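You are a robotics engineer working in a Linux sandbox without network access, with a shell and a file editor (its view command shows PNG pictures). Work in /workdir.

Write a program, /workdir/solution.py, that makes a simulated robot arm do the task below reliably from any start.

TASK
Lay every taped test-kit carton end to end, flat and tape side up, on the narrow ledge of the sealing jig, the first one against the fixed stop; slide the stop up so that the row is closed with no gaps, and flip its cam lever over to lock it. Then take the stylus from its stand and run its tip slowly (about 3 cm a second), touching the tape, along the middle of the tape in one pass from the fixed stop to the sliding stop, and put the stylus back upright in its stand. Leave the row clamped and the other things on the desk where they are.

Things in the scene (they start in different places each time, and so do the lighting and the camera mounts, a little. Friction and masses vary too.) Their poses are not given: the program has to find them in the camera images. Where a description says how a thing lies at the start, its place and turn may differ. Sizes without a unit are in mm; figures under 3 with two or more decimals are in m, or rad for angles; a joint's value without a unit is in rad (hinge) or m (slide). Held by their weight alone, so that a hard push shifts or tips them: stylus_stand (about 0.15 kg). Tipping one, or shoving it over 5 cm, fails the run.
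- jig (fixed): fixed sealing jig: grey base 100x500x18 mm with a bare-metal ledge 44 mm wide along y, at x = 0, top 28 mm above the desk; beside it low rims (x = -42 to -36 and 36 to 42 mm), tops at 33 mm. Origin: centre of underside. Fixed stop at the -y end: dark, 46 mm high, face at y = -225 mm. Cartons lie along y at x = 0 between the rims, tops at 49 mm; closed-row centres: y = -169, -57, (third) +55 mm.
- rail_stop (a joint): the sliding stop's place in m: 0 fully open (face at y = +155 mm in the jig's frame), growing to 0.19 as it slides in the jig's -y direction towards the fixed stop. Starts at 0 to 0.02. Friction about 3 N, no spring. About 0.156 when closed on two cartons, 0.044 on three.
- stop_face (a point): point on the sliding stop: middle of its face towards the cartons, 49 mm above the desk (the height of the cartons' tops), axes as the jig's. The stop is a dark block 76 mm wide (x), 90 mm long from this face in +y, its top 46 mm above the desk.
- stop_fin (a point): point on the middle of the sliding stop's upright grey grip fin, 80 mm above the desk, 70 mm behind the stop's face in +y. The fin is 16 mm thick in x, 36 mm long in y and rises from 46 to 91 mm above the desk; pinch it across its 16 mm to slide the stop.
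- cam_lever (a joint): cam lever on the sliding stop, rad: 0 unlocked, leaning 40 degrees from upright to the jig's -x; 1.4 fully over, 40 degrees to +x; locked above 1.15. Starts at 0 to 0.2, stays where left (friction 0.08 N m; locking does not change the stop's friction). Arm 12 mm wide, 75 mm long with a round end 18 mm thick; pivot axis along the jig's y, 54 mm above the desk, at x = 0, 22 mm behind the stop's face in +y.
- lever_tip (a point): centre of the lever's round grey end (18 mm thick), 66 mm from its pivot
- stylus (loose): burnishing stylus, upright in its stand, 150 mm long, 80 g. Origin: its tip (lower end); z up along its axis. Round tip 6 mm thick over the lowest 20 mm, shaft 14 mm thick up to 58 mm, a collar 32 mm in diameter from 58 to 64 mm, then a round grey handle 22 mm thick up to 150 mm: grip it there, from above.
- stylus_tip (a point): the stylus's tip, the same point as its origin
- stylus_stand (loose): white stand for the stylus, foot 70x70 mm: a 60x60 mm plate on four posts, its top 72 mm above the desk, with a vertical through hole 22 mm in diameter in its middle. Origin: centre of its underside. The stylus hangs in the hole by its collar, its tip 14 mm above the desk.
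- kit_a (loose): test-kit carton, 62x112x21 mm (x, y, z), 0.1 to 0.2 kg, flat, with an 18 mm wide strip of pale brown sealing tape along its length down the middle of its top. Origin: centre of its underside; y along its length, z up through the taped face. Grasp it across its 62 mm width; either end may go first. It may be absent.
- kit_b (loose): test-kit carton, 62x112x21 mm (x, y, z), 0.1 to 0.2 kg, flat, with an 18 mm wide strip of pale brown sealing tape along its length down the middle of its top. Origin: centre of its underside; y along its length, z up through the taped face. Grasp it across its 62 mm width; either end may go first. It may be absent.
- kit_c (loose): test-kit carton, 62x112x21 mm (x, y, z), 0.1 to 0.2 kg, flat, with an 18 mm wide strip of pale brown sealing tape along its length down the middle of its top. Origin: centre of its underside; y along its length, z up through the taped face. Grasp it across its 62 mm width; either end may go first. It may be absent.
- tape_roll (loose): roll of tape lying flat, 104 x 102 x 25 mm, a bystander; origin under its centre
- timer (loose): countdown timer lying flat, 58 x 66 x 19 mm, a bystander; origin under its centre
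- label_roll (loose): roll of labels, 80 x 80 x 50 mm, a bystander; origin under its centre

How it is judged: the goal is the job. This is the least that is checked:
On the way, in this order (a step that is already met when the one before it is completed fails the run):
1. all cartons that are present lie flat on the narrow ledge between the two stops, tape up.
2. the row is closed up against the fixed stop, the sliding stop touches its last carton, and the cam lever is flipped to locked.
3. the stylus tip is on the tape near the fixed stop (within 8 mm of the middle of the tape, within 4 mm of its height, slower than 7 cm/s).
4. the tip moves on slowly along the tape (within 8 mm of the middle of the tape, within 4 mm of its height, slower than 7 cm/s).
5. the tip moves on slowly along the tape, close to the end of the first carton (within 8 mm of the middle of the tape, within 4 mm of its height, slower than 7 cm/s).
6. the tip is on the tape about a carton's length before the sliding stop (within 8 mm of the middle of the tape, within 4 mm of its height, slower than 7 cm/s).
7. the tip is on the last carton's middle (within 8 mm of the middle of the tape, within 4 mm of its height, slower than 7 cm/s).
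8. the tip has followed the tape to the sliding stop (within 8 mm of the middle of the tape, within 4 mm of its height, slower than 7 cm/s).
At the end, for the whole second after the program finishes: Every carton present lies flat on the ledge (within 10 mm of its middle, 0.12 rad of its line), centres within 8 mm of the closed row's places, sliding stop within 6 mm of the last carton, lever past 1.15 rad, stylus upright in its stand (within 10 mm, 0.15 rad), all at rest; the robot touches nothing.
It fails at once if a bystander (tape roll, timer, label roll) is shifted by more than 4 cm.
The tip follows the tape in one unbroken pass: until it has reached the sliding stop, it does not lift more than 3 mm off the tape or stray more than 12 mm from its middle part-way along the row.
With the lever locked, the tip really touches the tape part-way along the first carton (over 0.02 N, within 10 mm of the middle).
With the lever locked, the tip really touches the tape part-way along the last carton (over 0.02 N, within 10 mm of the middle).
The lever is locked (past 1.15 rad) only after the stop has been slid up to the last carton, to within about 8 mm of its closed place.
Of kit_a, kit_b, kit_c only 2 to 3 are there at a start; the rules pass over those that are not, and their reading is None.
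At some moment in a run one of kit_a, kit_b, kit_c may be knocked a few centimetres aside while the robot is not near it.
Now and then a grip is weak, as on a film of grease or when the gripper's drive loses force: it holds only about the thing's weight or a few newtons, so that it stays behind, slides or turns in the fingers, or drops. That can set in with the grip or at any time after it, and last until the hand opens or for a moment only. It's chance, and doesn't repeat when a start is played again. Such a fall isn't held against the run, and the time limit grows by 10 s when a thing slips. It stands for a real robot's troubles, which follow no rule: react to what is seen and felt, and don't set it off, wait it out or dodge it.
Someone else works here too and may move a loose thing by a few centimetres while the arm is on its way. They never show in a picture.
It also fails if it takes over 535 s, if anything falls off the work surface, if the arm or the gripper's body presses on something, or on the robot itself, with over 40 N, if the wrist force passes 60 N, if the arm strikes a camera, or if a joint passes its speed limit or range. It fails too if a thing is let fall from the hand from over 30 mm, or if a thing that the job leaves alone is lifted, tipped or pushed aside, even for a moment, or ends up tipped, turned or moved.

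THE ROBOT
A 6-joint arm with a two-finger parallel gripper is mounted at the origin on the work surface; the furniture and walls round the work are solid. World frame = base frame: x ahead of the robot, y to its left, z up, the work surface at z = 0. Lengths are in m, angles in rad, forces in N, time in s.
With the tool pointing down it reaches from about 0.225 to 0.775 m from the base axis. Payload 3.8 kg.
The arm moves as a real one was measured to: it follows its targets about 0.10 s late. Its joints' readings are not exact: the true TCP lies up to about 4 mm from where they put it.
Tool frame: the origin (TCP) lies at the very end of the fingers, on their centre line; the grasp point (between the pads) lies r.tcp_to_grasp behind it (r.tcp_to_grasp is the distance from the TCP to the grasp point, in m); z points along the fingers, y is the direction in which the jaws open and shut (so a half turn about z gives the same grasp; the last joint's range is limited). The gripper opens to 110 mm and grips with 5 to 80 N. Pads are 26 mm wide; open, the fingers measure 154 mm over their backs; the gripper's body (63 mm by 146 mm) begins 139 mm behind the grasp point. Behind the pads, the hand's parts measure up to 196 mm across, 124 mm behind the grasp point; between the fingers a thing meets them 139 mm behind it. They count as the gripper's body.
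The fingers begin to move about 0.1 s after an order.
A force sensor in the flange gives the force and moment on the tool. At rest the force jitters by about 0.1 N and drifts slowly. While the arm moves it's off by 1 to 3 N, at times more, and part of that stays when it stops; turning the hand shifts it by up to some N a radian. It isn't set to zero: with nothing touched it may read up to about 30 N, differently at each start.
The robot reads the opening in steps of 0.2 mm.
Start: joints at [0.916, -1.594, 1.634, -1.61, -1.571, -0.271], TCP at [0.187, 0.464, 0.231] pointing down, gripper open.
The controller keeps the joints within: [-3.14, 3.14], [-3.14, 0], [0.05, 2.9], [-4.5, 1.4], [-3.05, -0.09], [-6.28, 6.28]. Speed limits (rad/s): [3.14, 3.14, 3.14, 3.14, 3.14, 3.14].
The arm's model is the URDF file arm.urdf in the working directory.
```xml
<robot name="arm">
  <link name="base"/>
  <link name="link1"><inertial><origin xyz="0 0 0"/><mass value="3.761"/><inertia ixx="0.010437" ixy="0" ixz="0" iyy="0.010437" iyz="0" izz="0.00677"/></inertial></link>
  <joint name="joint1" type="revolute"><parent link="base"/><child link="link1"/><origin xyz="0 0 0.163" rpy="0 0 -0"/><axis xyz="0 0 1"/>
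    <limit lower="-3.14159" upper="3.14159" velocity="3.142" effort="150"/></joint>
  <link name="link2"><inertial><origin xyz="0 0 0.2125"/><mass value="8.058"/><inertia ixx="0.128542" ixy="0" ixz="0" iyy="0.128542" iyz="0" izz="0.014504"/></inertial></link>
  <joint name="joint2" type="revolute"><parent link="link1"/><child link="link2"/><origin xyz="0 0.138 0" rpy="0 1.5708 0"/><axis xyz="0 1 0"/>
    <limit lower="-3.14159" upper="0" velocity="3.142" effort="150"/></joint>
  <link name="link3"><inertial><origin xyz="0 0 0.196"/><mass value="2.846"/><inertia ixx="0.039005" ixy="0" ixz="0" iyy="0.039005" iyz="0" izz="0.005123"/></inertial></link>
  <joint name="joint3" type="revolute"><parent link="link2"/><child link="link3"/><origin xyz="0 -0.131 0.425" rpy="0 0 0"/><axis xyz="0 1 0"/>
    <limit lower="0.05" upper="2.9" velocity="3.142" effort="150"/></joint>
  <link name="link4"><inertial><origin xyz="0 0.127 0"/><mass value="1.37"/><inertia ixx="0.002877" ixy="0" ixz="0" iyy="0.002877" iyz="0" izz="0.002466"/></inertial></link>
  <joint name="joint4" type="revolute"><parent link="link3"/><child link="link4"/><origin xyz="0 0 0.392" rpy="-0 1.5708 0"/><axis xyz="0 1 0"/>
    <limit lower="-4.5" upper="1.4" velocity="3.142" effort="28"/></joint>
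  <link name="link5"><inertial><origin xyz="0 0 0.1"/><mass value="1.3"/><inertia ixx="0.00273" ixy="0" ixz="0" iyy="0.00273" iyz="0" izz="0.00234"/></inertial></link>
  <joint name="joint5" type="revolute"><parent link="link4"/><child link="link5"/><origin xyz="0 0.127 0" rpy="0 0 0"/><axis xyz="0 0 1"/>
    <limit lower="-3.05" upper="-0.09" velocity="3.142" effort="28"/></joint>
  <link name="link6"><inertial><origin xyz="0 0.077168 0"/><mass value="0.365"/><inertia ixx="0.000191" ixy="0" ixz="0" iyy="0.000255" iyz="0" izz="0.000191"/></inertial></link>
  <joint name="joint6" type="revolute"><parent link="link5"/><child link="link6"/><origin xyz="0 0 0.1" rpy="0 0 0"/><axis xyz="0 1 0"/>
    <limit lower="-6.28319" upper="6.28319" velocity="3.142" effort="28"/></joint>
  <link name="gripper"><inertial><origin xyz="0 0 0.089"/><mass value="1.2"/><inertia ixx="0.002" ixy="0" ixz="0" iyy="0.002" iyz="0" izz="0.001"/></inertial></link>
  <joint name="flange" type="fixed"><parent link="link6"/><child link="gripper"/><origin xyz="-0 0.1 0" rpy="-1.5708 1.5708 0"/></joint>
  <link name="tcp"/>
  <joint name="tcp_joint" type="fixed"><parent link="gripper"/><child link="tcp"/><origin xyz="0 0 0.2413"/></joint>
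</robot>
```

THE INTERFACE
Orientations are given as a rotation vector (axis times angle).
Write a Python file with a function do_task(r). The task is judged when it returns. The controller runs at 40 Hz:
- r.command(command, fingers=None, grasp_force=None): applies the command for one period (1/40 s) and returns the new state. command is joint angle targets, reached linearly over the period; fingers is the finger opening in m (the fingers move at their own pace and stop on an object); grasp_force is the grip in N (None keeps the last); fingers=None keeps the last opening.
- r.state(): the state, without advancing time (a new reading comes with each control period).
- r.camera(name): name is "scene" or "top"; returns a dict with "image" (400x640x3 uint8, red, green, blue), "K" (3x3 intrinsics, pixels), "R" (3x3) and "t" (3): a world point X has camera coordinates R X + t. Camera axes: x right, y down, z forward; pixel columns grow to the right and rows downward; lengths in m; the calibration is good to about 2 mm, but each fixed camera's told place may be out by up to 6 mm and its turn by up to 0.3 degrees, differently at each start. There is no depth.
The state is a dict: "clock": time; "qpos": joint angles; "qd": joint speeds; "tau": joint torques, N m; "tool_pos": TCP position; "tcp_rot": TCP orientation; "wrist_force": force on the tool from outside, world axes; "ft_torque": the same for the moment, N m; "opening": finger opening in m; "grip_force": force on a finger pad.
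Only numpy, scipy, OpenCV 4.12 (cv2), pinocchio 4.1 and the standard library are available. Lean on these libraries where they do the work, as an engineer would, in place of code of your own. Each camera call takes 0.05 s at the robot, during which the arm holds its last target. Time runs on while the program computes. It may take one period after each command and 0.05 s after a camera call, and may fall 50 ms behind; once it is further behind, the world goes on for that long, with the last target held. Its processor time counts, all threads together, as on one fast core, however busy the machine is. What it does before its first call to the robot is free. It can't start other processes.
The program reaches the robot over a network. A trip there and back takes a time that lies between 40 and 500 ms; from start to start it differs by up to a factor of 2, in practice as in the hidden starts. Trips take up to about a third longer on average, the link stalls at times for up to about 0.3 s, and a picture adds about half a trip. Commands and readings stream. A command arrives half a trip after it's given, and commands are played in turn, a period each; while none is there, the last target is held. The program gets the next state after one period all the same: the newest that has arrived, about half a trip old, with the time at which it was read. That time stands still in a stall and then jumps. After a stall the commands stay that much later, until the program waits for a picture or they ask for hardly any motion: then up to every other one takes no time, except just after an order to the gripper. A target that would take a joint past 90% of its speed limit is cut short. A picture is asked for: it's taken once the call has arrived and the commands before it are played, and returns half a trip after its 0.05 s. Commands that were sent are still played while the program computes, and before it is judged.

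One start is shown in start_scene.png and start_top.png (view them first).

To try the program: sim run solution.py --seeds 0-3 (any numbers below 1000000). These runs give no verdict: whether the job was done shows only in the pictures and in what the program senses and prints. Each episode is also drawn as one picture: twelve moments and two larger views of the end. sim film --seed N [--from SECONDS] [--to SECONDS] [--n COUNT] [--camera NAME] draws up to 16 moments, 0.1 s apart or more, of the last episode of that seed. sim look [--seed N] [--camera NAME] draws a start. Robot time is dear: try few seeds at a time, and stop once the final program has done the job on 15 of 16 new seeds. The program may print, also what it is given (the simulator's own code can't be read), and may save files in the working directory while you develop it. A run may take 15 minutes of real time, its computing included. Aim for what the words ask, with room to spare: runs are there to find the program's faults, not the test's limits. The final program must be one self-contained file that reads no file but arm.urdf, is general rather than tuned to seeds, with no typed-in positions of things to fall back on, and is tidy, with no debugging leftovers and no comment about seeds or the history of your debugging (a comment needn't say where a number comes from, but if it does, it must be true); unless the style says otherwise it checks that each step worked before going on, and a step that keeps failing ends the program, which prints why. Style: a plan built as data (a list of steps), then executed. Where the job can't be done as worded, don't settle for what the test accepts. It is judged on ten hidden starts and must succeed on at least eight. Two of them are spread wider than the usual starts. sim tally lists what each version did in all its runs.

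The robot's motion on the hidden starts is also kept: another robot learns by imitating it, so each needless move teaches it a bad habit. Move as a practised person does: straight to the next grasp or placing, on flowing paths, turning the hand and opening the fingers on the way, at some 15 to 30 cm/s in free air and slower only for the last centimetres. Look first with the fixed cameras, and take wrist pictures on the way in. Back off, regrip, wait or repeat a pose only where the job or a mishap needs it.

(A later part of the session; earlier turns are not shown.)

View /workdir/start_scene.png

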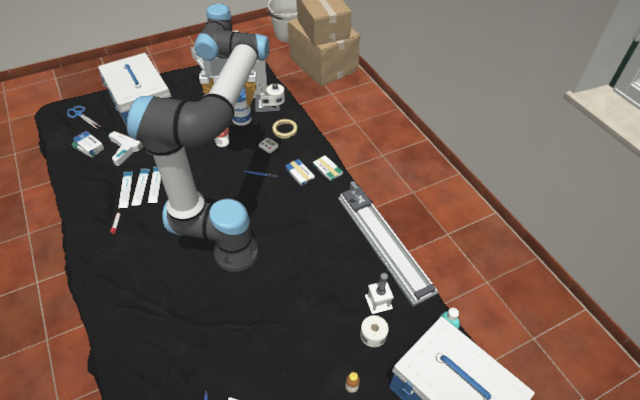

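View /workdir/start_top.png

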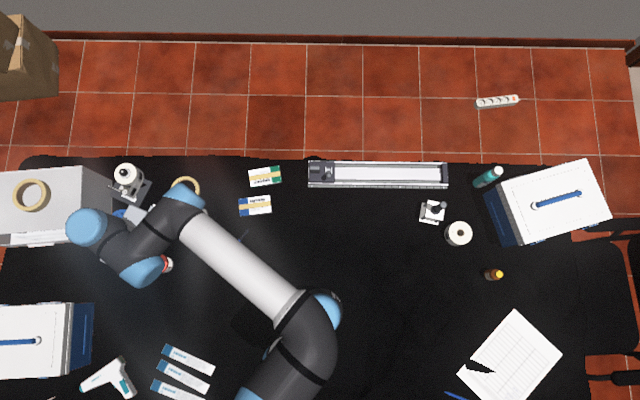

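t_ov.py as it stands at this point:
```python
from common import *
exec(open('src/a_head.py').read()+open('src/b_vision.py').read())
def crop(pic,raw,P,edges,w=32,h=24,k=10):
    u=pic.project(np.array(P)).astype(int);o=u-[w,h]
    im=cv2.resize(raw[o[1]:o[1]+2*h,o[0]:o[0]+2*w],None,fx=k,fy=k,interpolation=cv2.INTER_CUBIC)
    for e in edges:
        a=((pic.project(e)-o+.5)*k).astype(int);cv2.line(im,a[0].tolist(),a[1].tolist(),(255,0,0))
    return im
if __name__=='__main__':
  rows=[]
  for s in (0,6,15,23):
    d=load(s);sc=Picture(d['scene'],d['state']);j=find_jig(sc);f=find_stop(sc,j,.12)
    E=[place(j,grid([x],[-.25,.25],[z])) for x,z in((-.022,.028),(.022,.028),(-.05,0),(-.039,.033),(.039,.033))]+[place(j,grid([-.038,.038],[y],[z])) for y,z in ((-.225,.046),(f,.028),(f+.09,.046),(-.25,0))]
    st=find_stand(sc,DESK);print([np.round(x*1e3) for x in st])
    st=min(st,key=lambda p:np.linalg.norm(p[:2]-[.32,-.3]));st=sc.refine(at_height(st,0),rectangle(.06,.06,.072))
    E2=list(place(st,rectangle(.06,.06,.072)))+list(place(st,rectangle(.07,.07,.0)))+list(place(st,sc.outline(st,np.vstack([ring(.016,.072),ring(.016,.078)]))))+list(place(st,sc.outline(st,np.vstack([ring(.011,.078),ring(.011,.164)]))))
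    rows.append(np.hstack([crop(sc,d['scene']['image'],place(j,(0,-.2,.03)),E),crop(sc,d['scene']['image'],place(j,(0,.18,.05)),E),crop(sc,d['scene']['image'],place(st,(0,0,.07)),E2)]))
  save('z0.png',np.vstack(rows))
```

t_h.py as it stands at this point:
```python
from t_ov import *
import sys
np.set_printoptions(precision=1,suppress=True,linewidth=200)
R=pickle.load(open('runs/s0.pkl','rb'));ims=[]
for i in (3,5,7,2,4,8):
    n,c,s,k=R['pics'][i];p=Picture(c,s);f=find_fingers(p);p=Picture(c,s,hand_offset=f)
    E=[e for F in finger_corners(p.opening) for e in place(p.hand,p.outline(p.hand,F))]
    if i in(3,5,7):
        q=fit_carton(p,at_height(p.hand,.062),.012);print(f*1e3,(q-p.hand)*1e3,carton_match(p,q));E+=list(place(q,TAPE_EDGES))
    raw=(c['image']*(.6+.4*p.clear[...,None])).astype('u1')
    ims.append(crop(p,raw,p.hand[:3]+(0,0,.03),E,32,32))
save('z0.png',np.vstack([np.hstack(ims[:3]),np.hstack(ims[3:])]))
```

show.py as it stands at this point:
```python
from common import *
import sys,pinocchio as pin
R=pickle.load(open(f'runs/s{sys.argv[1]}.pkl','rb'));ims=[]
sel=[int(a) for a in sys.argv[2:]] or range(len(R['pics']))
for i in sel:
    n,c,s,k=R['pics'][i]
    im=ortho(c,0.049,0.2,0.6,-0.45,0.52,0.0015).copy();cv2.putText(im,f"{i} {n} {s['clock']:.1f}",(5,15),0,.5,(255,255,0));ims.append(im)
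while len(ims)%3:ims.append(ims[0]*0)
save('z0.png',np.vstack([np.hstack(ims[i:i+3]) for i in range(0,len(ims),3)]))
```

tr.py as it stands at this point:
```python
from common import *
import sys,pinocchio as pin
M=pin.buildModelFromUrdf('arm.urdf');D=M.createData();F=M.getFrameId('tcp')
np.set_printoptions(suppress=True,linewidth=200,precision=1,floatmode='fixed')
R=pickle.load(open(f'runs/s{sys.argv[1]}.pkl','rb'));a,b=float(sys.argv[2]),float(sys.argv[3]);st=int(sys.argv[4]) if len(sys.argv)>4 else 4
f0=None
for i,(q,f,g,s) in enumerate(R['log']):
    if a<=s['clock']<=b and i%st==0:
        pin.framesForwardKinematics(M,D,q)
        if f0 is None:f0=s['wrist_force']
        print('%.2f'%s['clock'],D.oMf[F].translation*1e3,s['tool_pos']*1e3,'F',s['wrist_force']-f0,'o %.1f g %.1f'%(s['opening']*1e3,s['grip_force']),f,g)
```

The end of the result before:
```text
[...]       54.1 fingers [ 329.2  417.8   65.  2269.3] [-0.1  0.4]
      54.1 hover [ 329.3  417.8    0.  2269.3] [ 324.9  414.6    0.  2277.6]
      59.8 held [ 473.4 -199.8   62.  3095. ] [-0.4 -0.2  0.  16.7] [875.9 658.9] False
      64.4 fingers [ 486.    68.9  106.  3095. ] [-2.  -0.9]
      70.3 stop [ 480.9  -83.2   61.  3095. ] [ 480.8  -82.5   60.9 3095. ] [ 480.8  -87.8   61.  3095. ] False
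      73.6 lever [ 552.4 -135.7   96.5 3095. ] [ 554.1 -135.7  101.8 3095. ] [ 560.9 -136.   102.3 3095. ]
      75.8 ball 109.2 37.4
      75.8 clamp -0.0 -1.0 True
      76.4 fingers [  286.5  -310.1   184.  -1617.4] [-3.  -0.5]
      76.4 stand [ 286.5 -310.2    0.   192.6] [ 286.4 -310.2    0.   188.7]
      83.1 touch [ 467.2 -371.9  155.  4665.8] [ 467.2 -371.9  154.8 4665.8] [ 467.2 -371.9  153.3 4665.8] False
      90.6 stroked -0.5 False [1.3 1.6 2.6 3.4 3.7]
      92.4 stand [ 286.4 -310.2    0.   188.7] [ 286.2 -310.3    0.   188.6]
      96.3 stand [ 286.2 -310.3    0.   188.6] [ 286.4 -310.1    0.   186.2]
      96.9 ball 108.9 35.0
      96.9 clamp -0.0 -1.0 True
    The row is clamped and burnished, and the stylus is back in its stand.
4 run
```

```bash
cd /workdir; cat > t_h.py <<'E'
from t_ov import *
import sys
np.set_printoptions(precision=1,suppress=True,linewidth=200)
ims=[];ims2=[]
for sd,i,dy in ((6,3,0),(6,5,0),(6,6,-.15),(7,3,0),(4,3,0),(4,7,0),(7,8,0),(3,3,0),(7,2,0)):
    n,c,s,k=pickle.load(open(f'runs/s{sd}.pkl','rb'))['pics'][i];p=Picture(c,s);E=[]
    if .05<p.opening<.065:
        q=fit_carton(p,at_height(p.hand,.062),.012);E=list(place(q,TAPE_EDGES))
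    P=p.hand[:3]+(0,dy,-.02+dy/4)
    ims.append(np.hstack([crop(p,c['image'],P,E,20,20,8),crop(p,(np.dstack([p.tape,p.clear*.3,p.paper])*255).astype('u1'),P,[],20,20,8)]))
save('z0.png',np.vstack([np.hstack(ims[i:i+3]) for i in (0,3,6)]))
E
python t_h.py; python show.py 6 4 6 8 9; mv z0.png z1.png; python t_h.py
```

View /workdir/z0.png

View /workdir/z1.png

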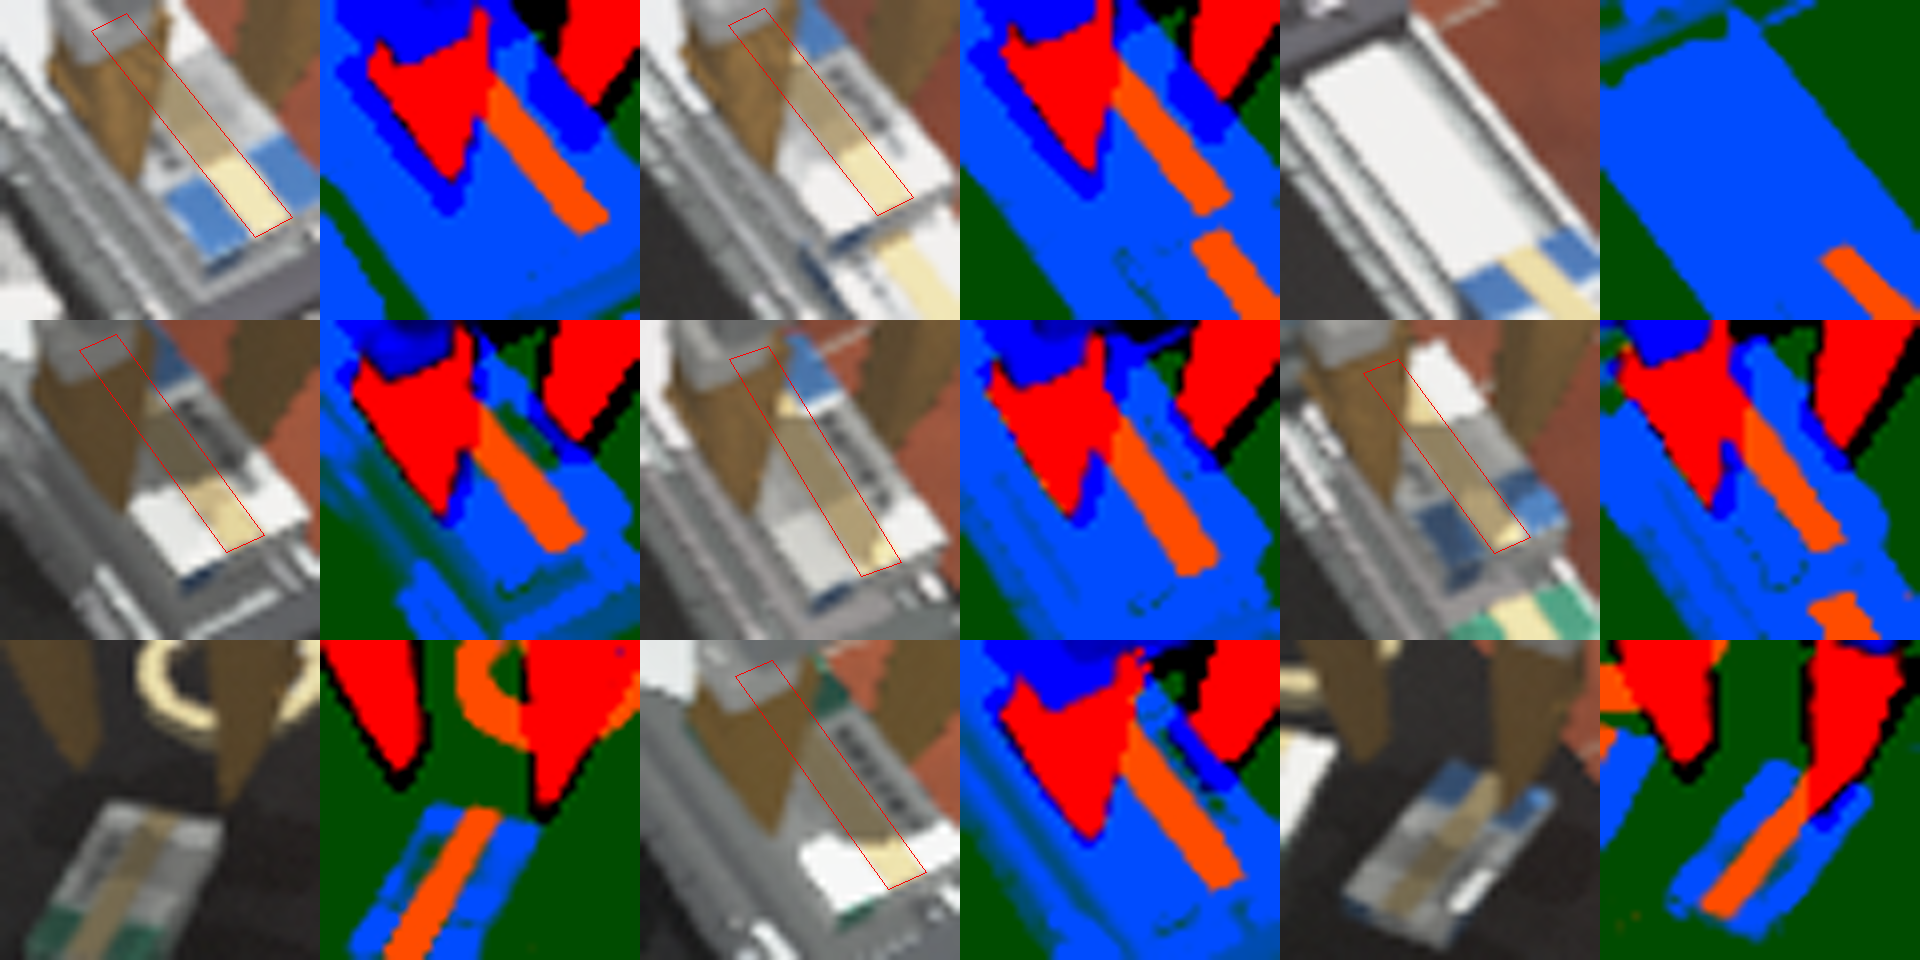

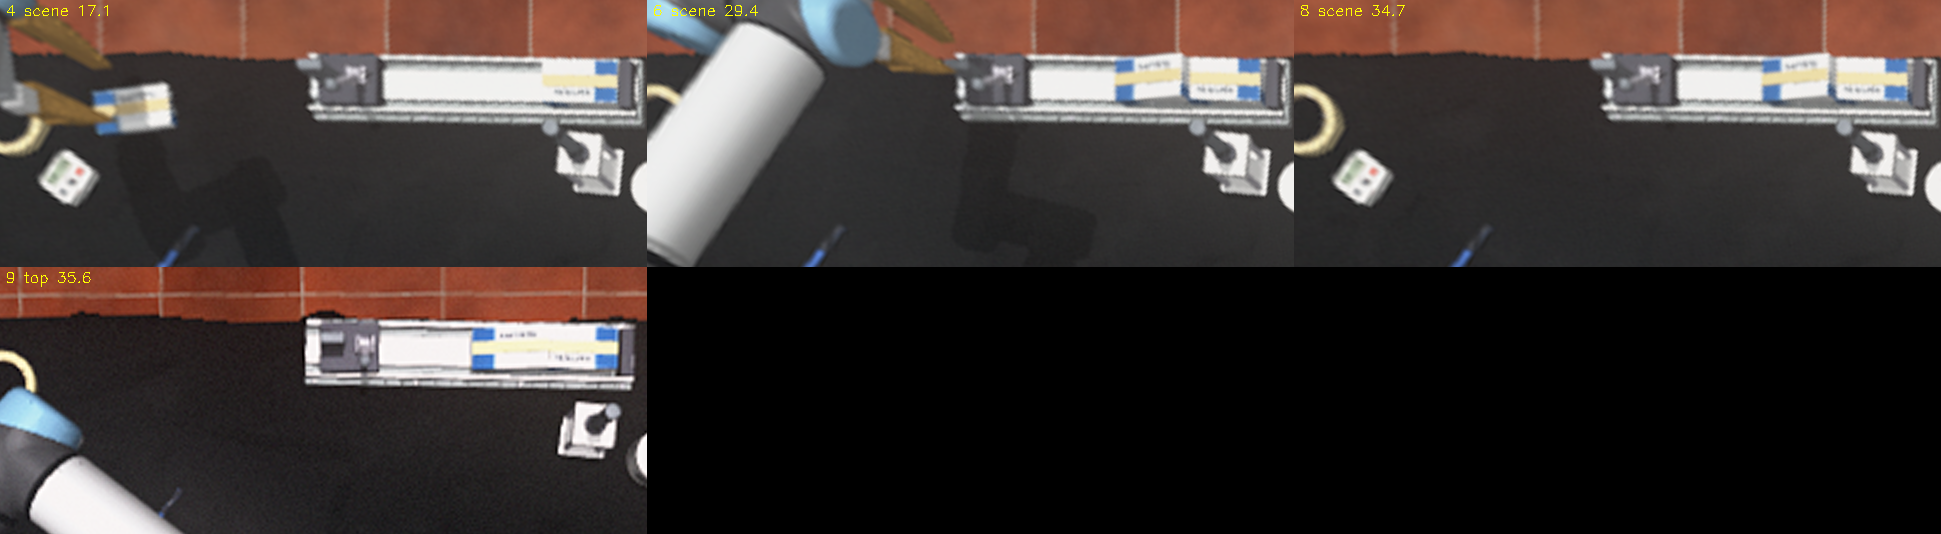

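```bash
cd /workdir; sed -n '/^seed 6:/,/29.4/p' out.txt | grep row; python tr.py 6 23.2 26.3 4; python tr.py 6 11.2 14 4; python tr.py 4 21.3 24 4
```

```text
       4.0 row []
      10.1 row []
      16.2 row [   0.3 -168. ]
      22.4 row [   3.3 -145. ]
      28.6 row bad 4.4 86.7 911.4 1000.0
      28.6 row None
    29.4 s, close the row: a carton does not lie flat on the ledge
23.45 [ 476.1 -230.5   71.0] [ 476.1 -230.4   70.9] F [0.0 0.0 0.0] o 60.1 g 30.0 0.06 9.0
23.53 [ 476.1 -229.7   70.5] [ 476.1 -230.4   70.9] F [ 0.1  0.1 -0.1] o 60.1 g 30.0 0.06 9.0
23.65 [ 475.9 -226.3   68.6] [ 476.1 -230.4   70.9] F [-0.0 -0.0 -0.1] o 60.1 g 30.0 0.06 9.0
23.75 [ 475.5 -220.0   64.2] [ 476.1 -230.4   70.9] F [ 0.1  0.1 -0.1] o 60.1 g 30.0 0.06 9.0
23.84 [ 475.1 -214.6   58.2] [ 476.1 -230.4   70.9] F [-0.1  0.5 -0.1] o 60.1 g 30.0 0.06 9.0
23.95 [ 475.0 -212.3   51.8] [ 476.1 -230.4   70.9] F [0.0 0.2 0.1] o 61.1 g 9.0 0.06 9.0
24.05 [ 474.9 -212.0   46.6] [ 476.1 -230.3   70.9] F [ 0.3 -0.3  0.1] o 61.1 g 9.0 0.06 9.0
24.15 [ 474.9 -212.0   43.0] [ 476.0 -229.3   70.3] F [ 0.1 -0.6  0.4] o 61.1 g 9.0 0.06 9.0
24.22 [ 474.9 -212.1   40.4] [ 475.9 -227.3   69.1] F [-0.3 -0.7  0.3] o 61.1 g 9.0 0.06 9.0
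24.34 [ 474.9 -212.7   38.7] [ 475.5 -220.5   64.4] F [ 0.3 -0.2  1.4] o 61.1 g 9.0 0.06 9.0
24.43 [ 474.9 -214.1   37.9] [ 475.2 -215.6   59.1] F [-0.4  0.3 -0.4] o 61.1 g 9.0 0.06 9.0
24.55 [ 474.9 -216.0   37.7] [ 475.1 -212.8   52.4] F [-0.2 -0.2  2.3] o 61.1 g 9.0 0.06 9.0
24.65 [ 474.8 -218.0   37.7] [ 475.1 -212.1   47.3] F [-1.3  1.6 13.9] o 61.1 g 9.0 0.06 9.0
24.73 [ 474.8 -220.0   37.7] [ 475.3 -212.4   44.8] F [-4.8  1.5 16.5] o 61.3 g 9.0 0.06 9.0
24.85 [ 474.8 -222.0   37.7] [ 475.2 -212.7   41.8] F [-4.2  0.9 16.1] o 61.7 g 9.0 0.06 9.0
24.95 [ 474.7 -224.0   37.7] [ 475.2 -213.0   39.9] F [-3.9  3.2 16.0] o 61.7 g 9.0 0.06 9.0
25.05 [ 474.7 -226.0   37.7] [ 475.2 -213.7   38.7] F [-3.1  7.8 14.6] o 61.7 g 9.0 0.06 9.0
25.15 [ 474.7 -228.0   37.7] [ 475.2 -214.8   38.2] F [-0.8 10.2 13.0] o 61.7 g 9.0 0.06 9.0
25.24 [ 474.6 -230.0   37.7] [ 475.4 -216.5   38.1] F [-0.7 10.1 12.8] o 61.7 g 9.0 0.06 9.0
25.32 [ 474.6 -232.0   37.7] [ 475.4 -218.1   38.2] F [-0.1  9.7 12.7] o 61.7 g 9.0 0.06 9.0
25.44 [ 474.5 -234.0   37.7] [ 475.4 -220.5   38.2] F [ 0.3 10.2 11.7] o 61.7 g 9.0 0.06 9.0
25.53 [ 474.5 -236.0   37.7] [ 475.3 -222.3   38.2] F [ 1.1  9.6 11.1] o 61.7 g 9.0 0.06 9.0
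25.64 [ 474.5 -237.9   37.7] [ 475.3 -224.5   38.2] F [ 0.3 10.0 11.1] o 61.7 g 9.0 0.06 9.0
25.73 [ 474.4 -239.9   37.7] [ 475.3 -226.3   38.2] F [-0.1  9.7 11.7] o 61.7 g 9.0 0.06 9.0
25.84 [ 474.4 -241.7   37.7] [ 475.2 -228.5   38.2] F [ 0.9  9.7 12.1] o 61.7 g 9.0 0.06 9.0
25.94 [ 474.4 -242.9   37.7] [ 475.2 -230.5   38.2] F [-0.1  9.2 12.0] o 61.7 g 9.0 0.06 9.0
26.02 [ 474.4 -243.4   37.7] [ 475.2 -232.0   38.2] F [-0.1  9.2 11.6] o 61.7 g 9.0 0.06 9.0
26.14 [ 474.4 -243.5   37.7] [ 475.1 -234.3   38.2] F [ 0.2  9.3 11.2] o 61.7 g 9.0 0.06 9.0
26.25 [ 474.4 -243.5   37.7] [ 475.1 -236.5   38.2] F [ 0.9  9.7 11.9] o 61.7 g 9.0 0.074 None
11.25 [ 473.4 -348.0   67.2] [ 473.0 -350.2   70.9] F [0.0 0.0 0.0] o 60.1 g 30.0 0.06 9.0
11.32 [ 473.8 -345.5   61.1] [ 473.0 -350.2   70.9] F [ 0.2 -0.0  0.4] o 60.1 g 30.0 0.06 9.0
11.45 [ 474.1 -343.8   54.0] [ 473.0 -350.2   70.9] F [ 0.2 -0.4 -0.1] o 60.1 g 30.0 0.06 9.0
11.53 [ 474.1 -343.4   48.1] [ 473.0 -350.2   70.9] F [ 0.4 -0.3 -0.2] o 61.1 g 9.0 0.06 9.0
11.65 [ 474.1 -343.4   43.9] [ 473.0 -350.1   70.8] F [ 0.2 -0.3  0.2] o 61.1 g 9.0 0.06 9.0
11.74 [ 474.1 -343.4   41.1] [ 473.1 -349.8   70.3] F [ 0.7 -0.2  0.8] o 61.1 g 9.0 0.06 9.0
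11.85 [ 474.1 -343.9   39.1] [ 473.3 -348.2   67.4] F [ 1.8 -0.6  0.8] o 61.1 g 9.0 0.06 9.0
11.92 [ 474.1 -345.0   38.1] [ 473.6 -346.7   64.0] F [ 1.8 -0.8  1.0] o 61.1 g 9.0 0.06 9.0
12.05 [ 474.1 -346.7   37.7] [ 474.0 -344.1   55.1] F [ 0.7 -0.5  0.2] o 61.1 g 9.0 0.06 9.0
12.14 [ 474.1 -348.6   37.7] [ 474.0 -343.4   49.4] F [ 1.0 -0.7 -0.5] o 61.1 g 9.0 0.06 9.0
12.24 [ 474.0 -350.0   37.7] [ 474.1 -343.3   44.9] F [ 1.5 -1.1 -0.1] o 61.1 g 9.0 0.06 9.0
12.35 [ 474.0 -350.7   37.7] [ 474.0 -343.4   41.5] F [ 1.3 -1.6  1.1] o 61.1 g 9.0 0.06 9.0
12.44 [ 474.0 -350.9   37.7] [ 474.0 -343.7   39.5] F [ 1.5 -0.5  0.8] o 61.1 g 9.0 0.06 9.0
12.55 [ 474.0 -350.9   37.7] [ 474.0 -344.7   38.1] F [ 1.9 -0.7  0.7] o 61.1 g 9.0 0.074 None
12.64 [ 474.0 -350.9   37.7] [ 474.0 -346.2   37.7] F [ 1.7 -1.2 -0.2] o 61.1 g 9.0 0.074 None
12.75 [ 474.0 -350.9   37.8] [ 474.0 -348.2   37.6] F [ 1.0 -0.7 -0.6] o 61.1 g 9.0 0.078 None
12.85 [ 474.0 -350.9   38.7] [ 474.0 -349.3   37.5] F [ 1.7  2.8 -0.5] o 61.1 g 9.0 0.078 None
12.95 [ 474.0 -350.9   42.7] [ 474.1 -349.6   37.4] F [2.6 6.3 0.5] o 61.1 g 9.0 0.078 None
13.02 [ 474.0 -350.5   51.6] [ 474.2 -349.7   37.3] F [2.8 7.3 0.2] o 61.1 g 9.0 0.078 None
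13.15 [ 474.0 -347.1   62.7] [ 474.2 -349.7   37.3] F [ 3.0  6.1 -0.5] o 61.7 g 4.9 0.078 None
13.22 [ 474.0 -335.8   72.7] [ 474.1 -350.7   37.6] F [ 1.5 -0.8  1.0] o 71.1 g 0.0 0.078 None
13.33 [ 474.0 -315.7   80.4] [ 474.0 -350.9   37.7] F [ 1.7 -0.6  1.0] o 75.3 g 0.0 0.078 None
13.45 [ 474.0 -291.3   86.9] [ 474.0 -350.8   38.5] F [ 1.6 -0.6  0.2] o 77.8 g 0.0 0.078 None
13.55 [ 474.0 -266.1   93.2] [ 473.9 -350.7   41.8] F [ 1.1 -0.9 -0.1] o 78.0 g 0.0 0.078 None
13.62 [ 474.0 -240.9   99.5] [ 473.9 -350.5   47.1] F [ 1.2 -0.6 -0.1] o 78.0 g 0.0 0.078 None
13.73 [ 474.0 -215.6  105.8] [ 474.0 -348.5   58.1] F [ 1.9 -1.9  0.1] o 78.0 g 0.0 0.078 None
13.84 [ 474.0 -190.4  112.1] [ 474.0 -339.5   69.4] F [ 1.9 -2.9  2.1] o 78.0 g 0.0 0.078 None
13.95 [ 474.0 -165.2  118.4] [ 474.1 -320.5   78.4] F [ 0.9 -2.0  1.3] o 78.0 g 0.0 0.078 None
21.38 [ 480.3 -221.0   58.4] [ 480.1 -219.1   70.9] F [0.0 0.0 0.0] o 61.1 g 9.0 0.06 9.0
21.47 [ 480.4 -221.4   51.5] [ 480.2 -219.2   70.8] F [ 0.1 -0.1  0.3] o 61.1 g 9.0 0.06 9.0
21.58 [ 480.4 -221.5   46.2] [ 480.2 -219.5   69.4] F [-0.7  0.5  1.1] o 60.5 g 7.5 0.06 9.0
21.68 [ 480.4 -221.5   42.7] [ 480.3 -220.2   65.4] F [0.4 0.2 1.4] o 60.3 g 8.8 0.06 9.0
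21.77 [ 480.3 -221.7   40.2] [ 480.3 -220.9   59.4] F [ 0.3 -0.3  0.3] o 60.3 g 8.9 0.06 9.0
21.88 [ 480.3 -222.3   38.6] [ 480.3 -221.3   52.4] F [-0.3 -1.0  0.2] o 60.3 g 8.9 0.06 9.0
21.98 [ 480.2 -223.8   37.9] [ 480.2 -221.4   47.0] F [0.8 0.1 0.6] o 60.3 g 8.9 0.06 9.0
22.07 [ 480.1 -225.6   37.7] [ 480.2 -221.4   43.5] F [ 0.6 -0.7  0.1] o 60.3 g 8.9 0.06 9.0
22.18 [ 480.0 -227.6   37.7] [ 480.3 -221.6   40.9] F [-2.3  1.7 10.5] o 60.3 g 9.0 0.06 9.0
22.28 [ 479.9 -229.3   37.7] [ 480.4 -222.2   39.4] F [-3.6  5.4 14.3] o 60.7 g 9.0 0.06 9.0
22.38 [ 479.8 -230.5   37.7] [ 480.4 -223.1   38.5] F [-1.5  7.4 14.0] o 60.9 g 9.0 0.06 9.0
22.48 [ 479.8 -230.9   37.7] [ 480.6 -224.8   38.3] F [-0.5  7.9 13.6] o 60.9 g 9.0 0.06 9.0
22.58 [ 479.8 -231.0   37.7] [ 480.6 -226.7   38.3] F [ 0.8  6.5 12.4] o 60.9 g 9.0 0.06 9.0
22.68 [ 479.8 -231.0   37.7] [ 480.6 -228.5   38.3] F [ 1.1  6.7 12.0] o 60.9 g 9.0 0.074 None
22.78 [ 479.8 -231.0   37.7] [ 480.5 -229.7   38.3] F [ 0.6  7.0 12.2] o 60.9 g 9.0 0.078 None
22.87 [ 479.8 -231.0   38.0] [ 480.5 -230.2   38.3] F [ 1.0  6.9 12.2] o 60.9 g 9.0 0.078 None
22.98 [ 479.8 -231.0   40.1] [ 480.4 -230.4   38.3] F [ 1.5  6.6 11.8] o 60.9 g 9.0 0.078 None
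23.08 [ 479.8 -230.9   46.6] [ 479.9 -230.9   38.0] F [ 0.3 -0.5  1.2] o 69.7 g 0.0 0.078 None
23.18 [ 479.8 -229.6   57.3] [ 479.8 -230.9   37.7] F [ 0.6 -0.4  1.2] o 73.9 g 0.0 0.078 None
23.28 [ 479.9 -223.1   69.0] [ 479.7 -230.9   38.0] F [ 0.6 -0.2  1.5] o 77.6 g 0.0 0.078 None
23.38 [ 480.1 -207.7   79.8] [ 479.7 -230.9   39.9] F [ 0.2 -1.0 -0.4] o 78.0 g 0.0 0.078 None
23.47 [ 480.5 -185.7   89.6] [ 479.6 -230.8   44.4] F [ 0.2 -0.4 -0.4] o 78.0 g 0.0 0.078 None
23.58 [ 480.9 -161.7   99.1] [ 479.7 -229.5   55.6] F [ 0.3 -1.2 -0.5] o 78.0 g 0.0 0.078 None
23.68 [ 481.3 -137.5  108.5] [ 479.9 -223.7   67.1] F [ 0.1 -2.1  2.1] o 78.0 g 0.0 0.078 None
23.78 [ 481.7 -113.2  118.0] [ 480.2 -209.8   78.0] F [ 0.9 -2.4  1.2] o 78.0 g 0.0 0.078 None
23.88 [482.0 -89.0 127.2] [ 480.6 -189.1   88.0] F [ 1.0 -1.3  1.9] o 78.0 g 0.0 0.078 None
23.98 [481.7 -64.6 135.0] [ 481.0 -167.5   96.8] F [ 0.1 -1.6 -0.4] o 78.0 g 0.0 0.078 None
```

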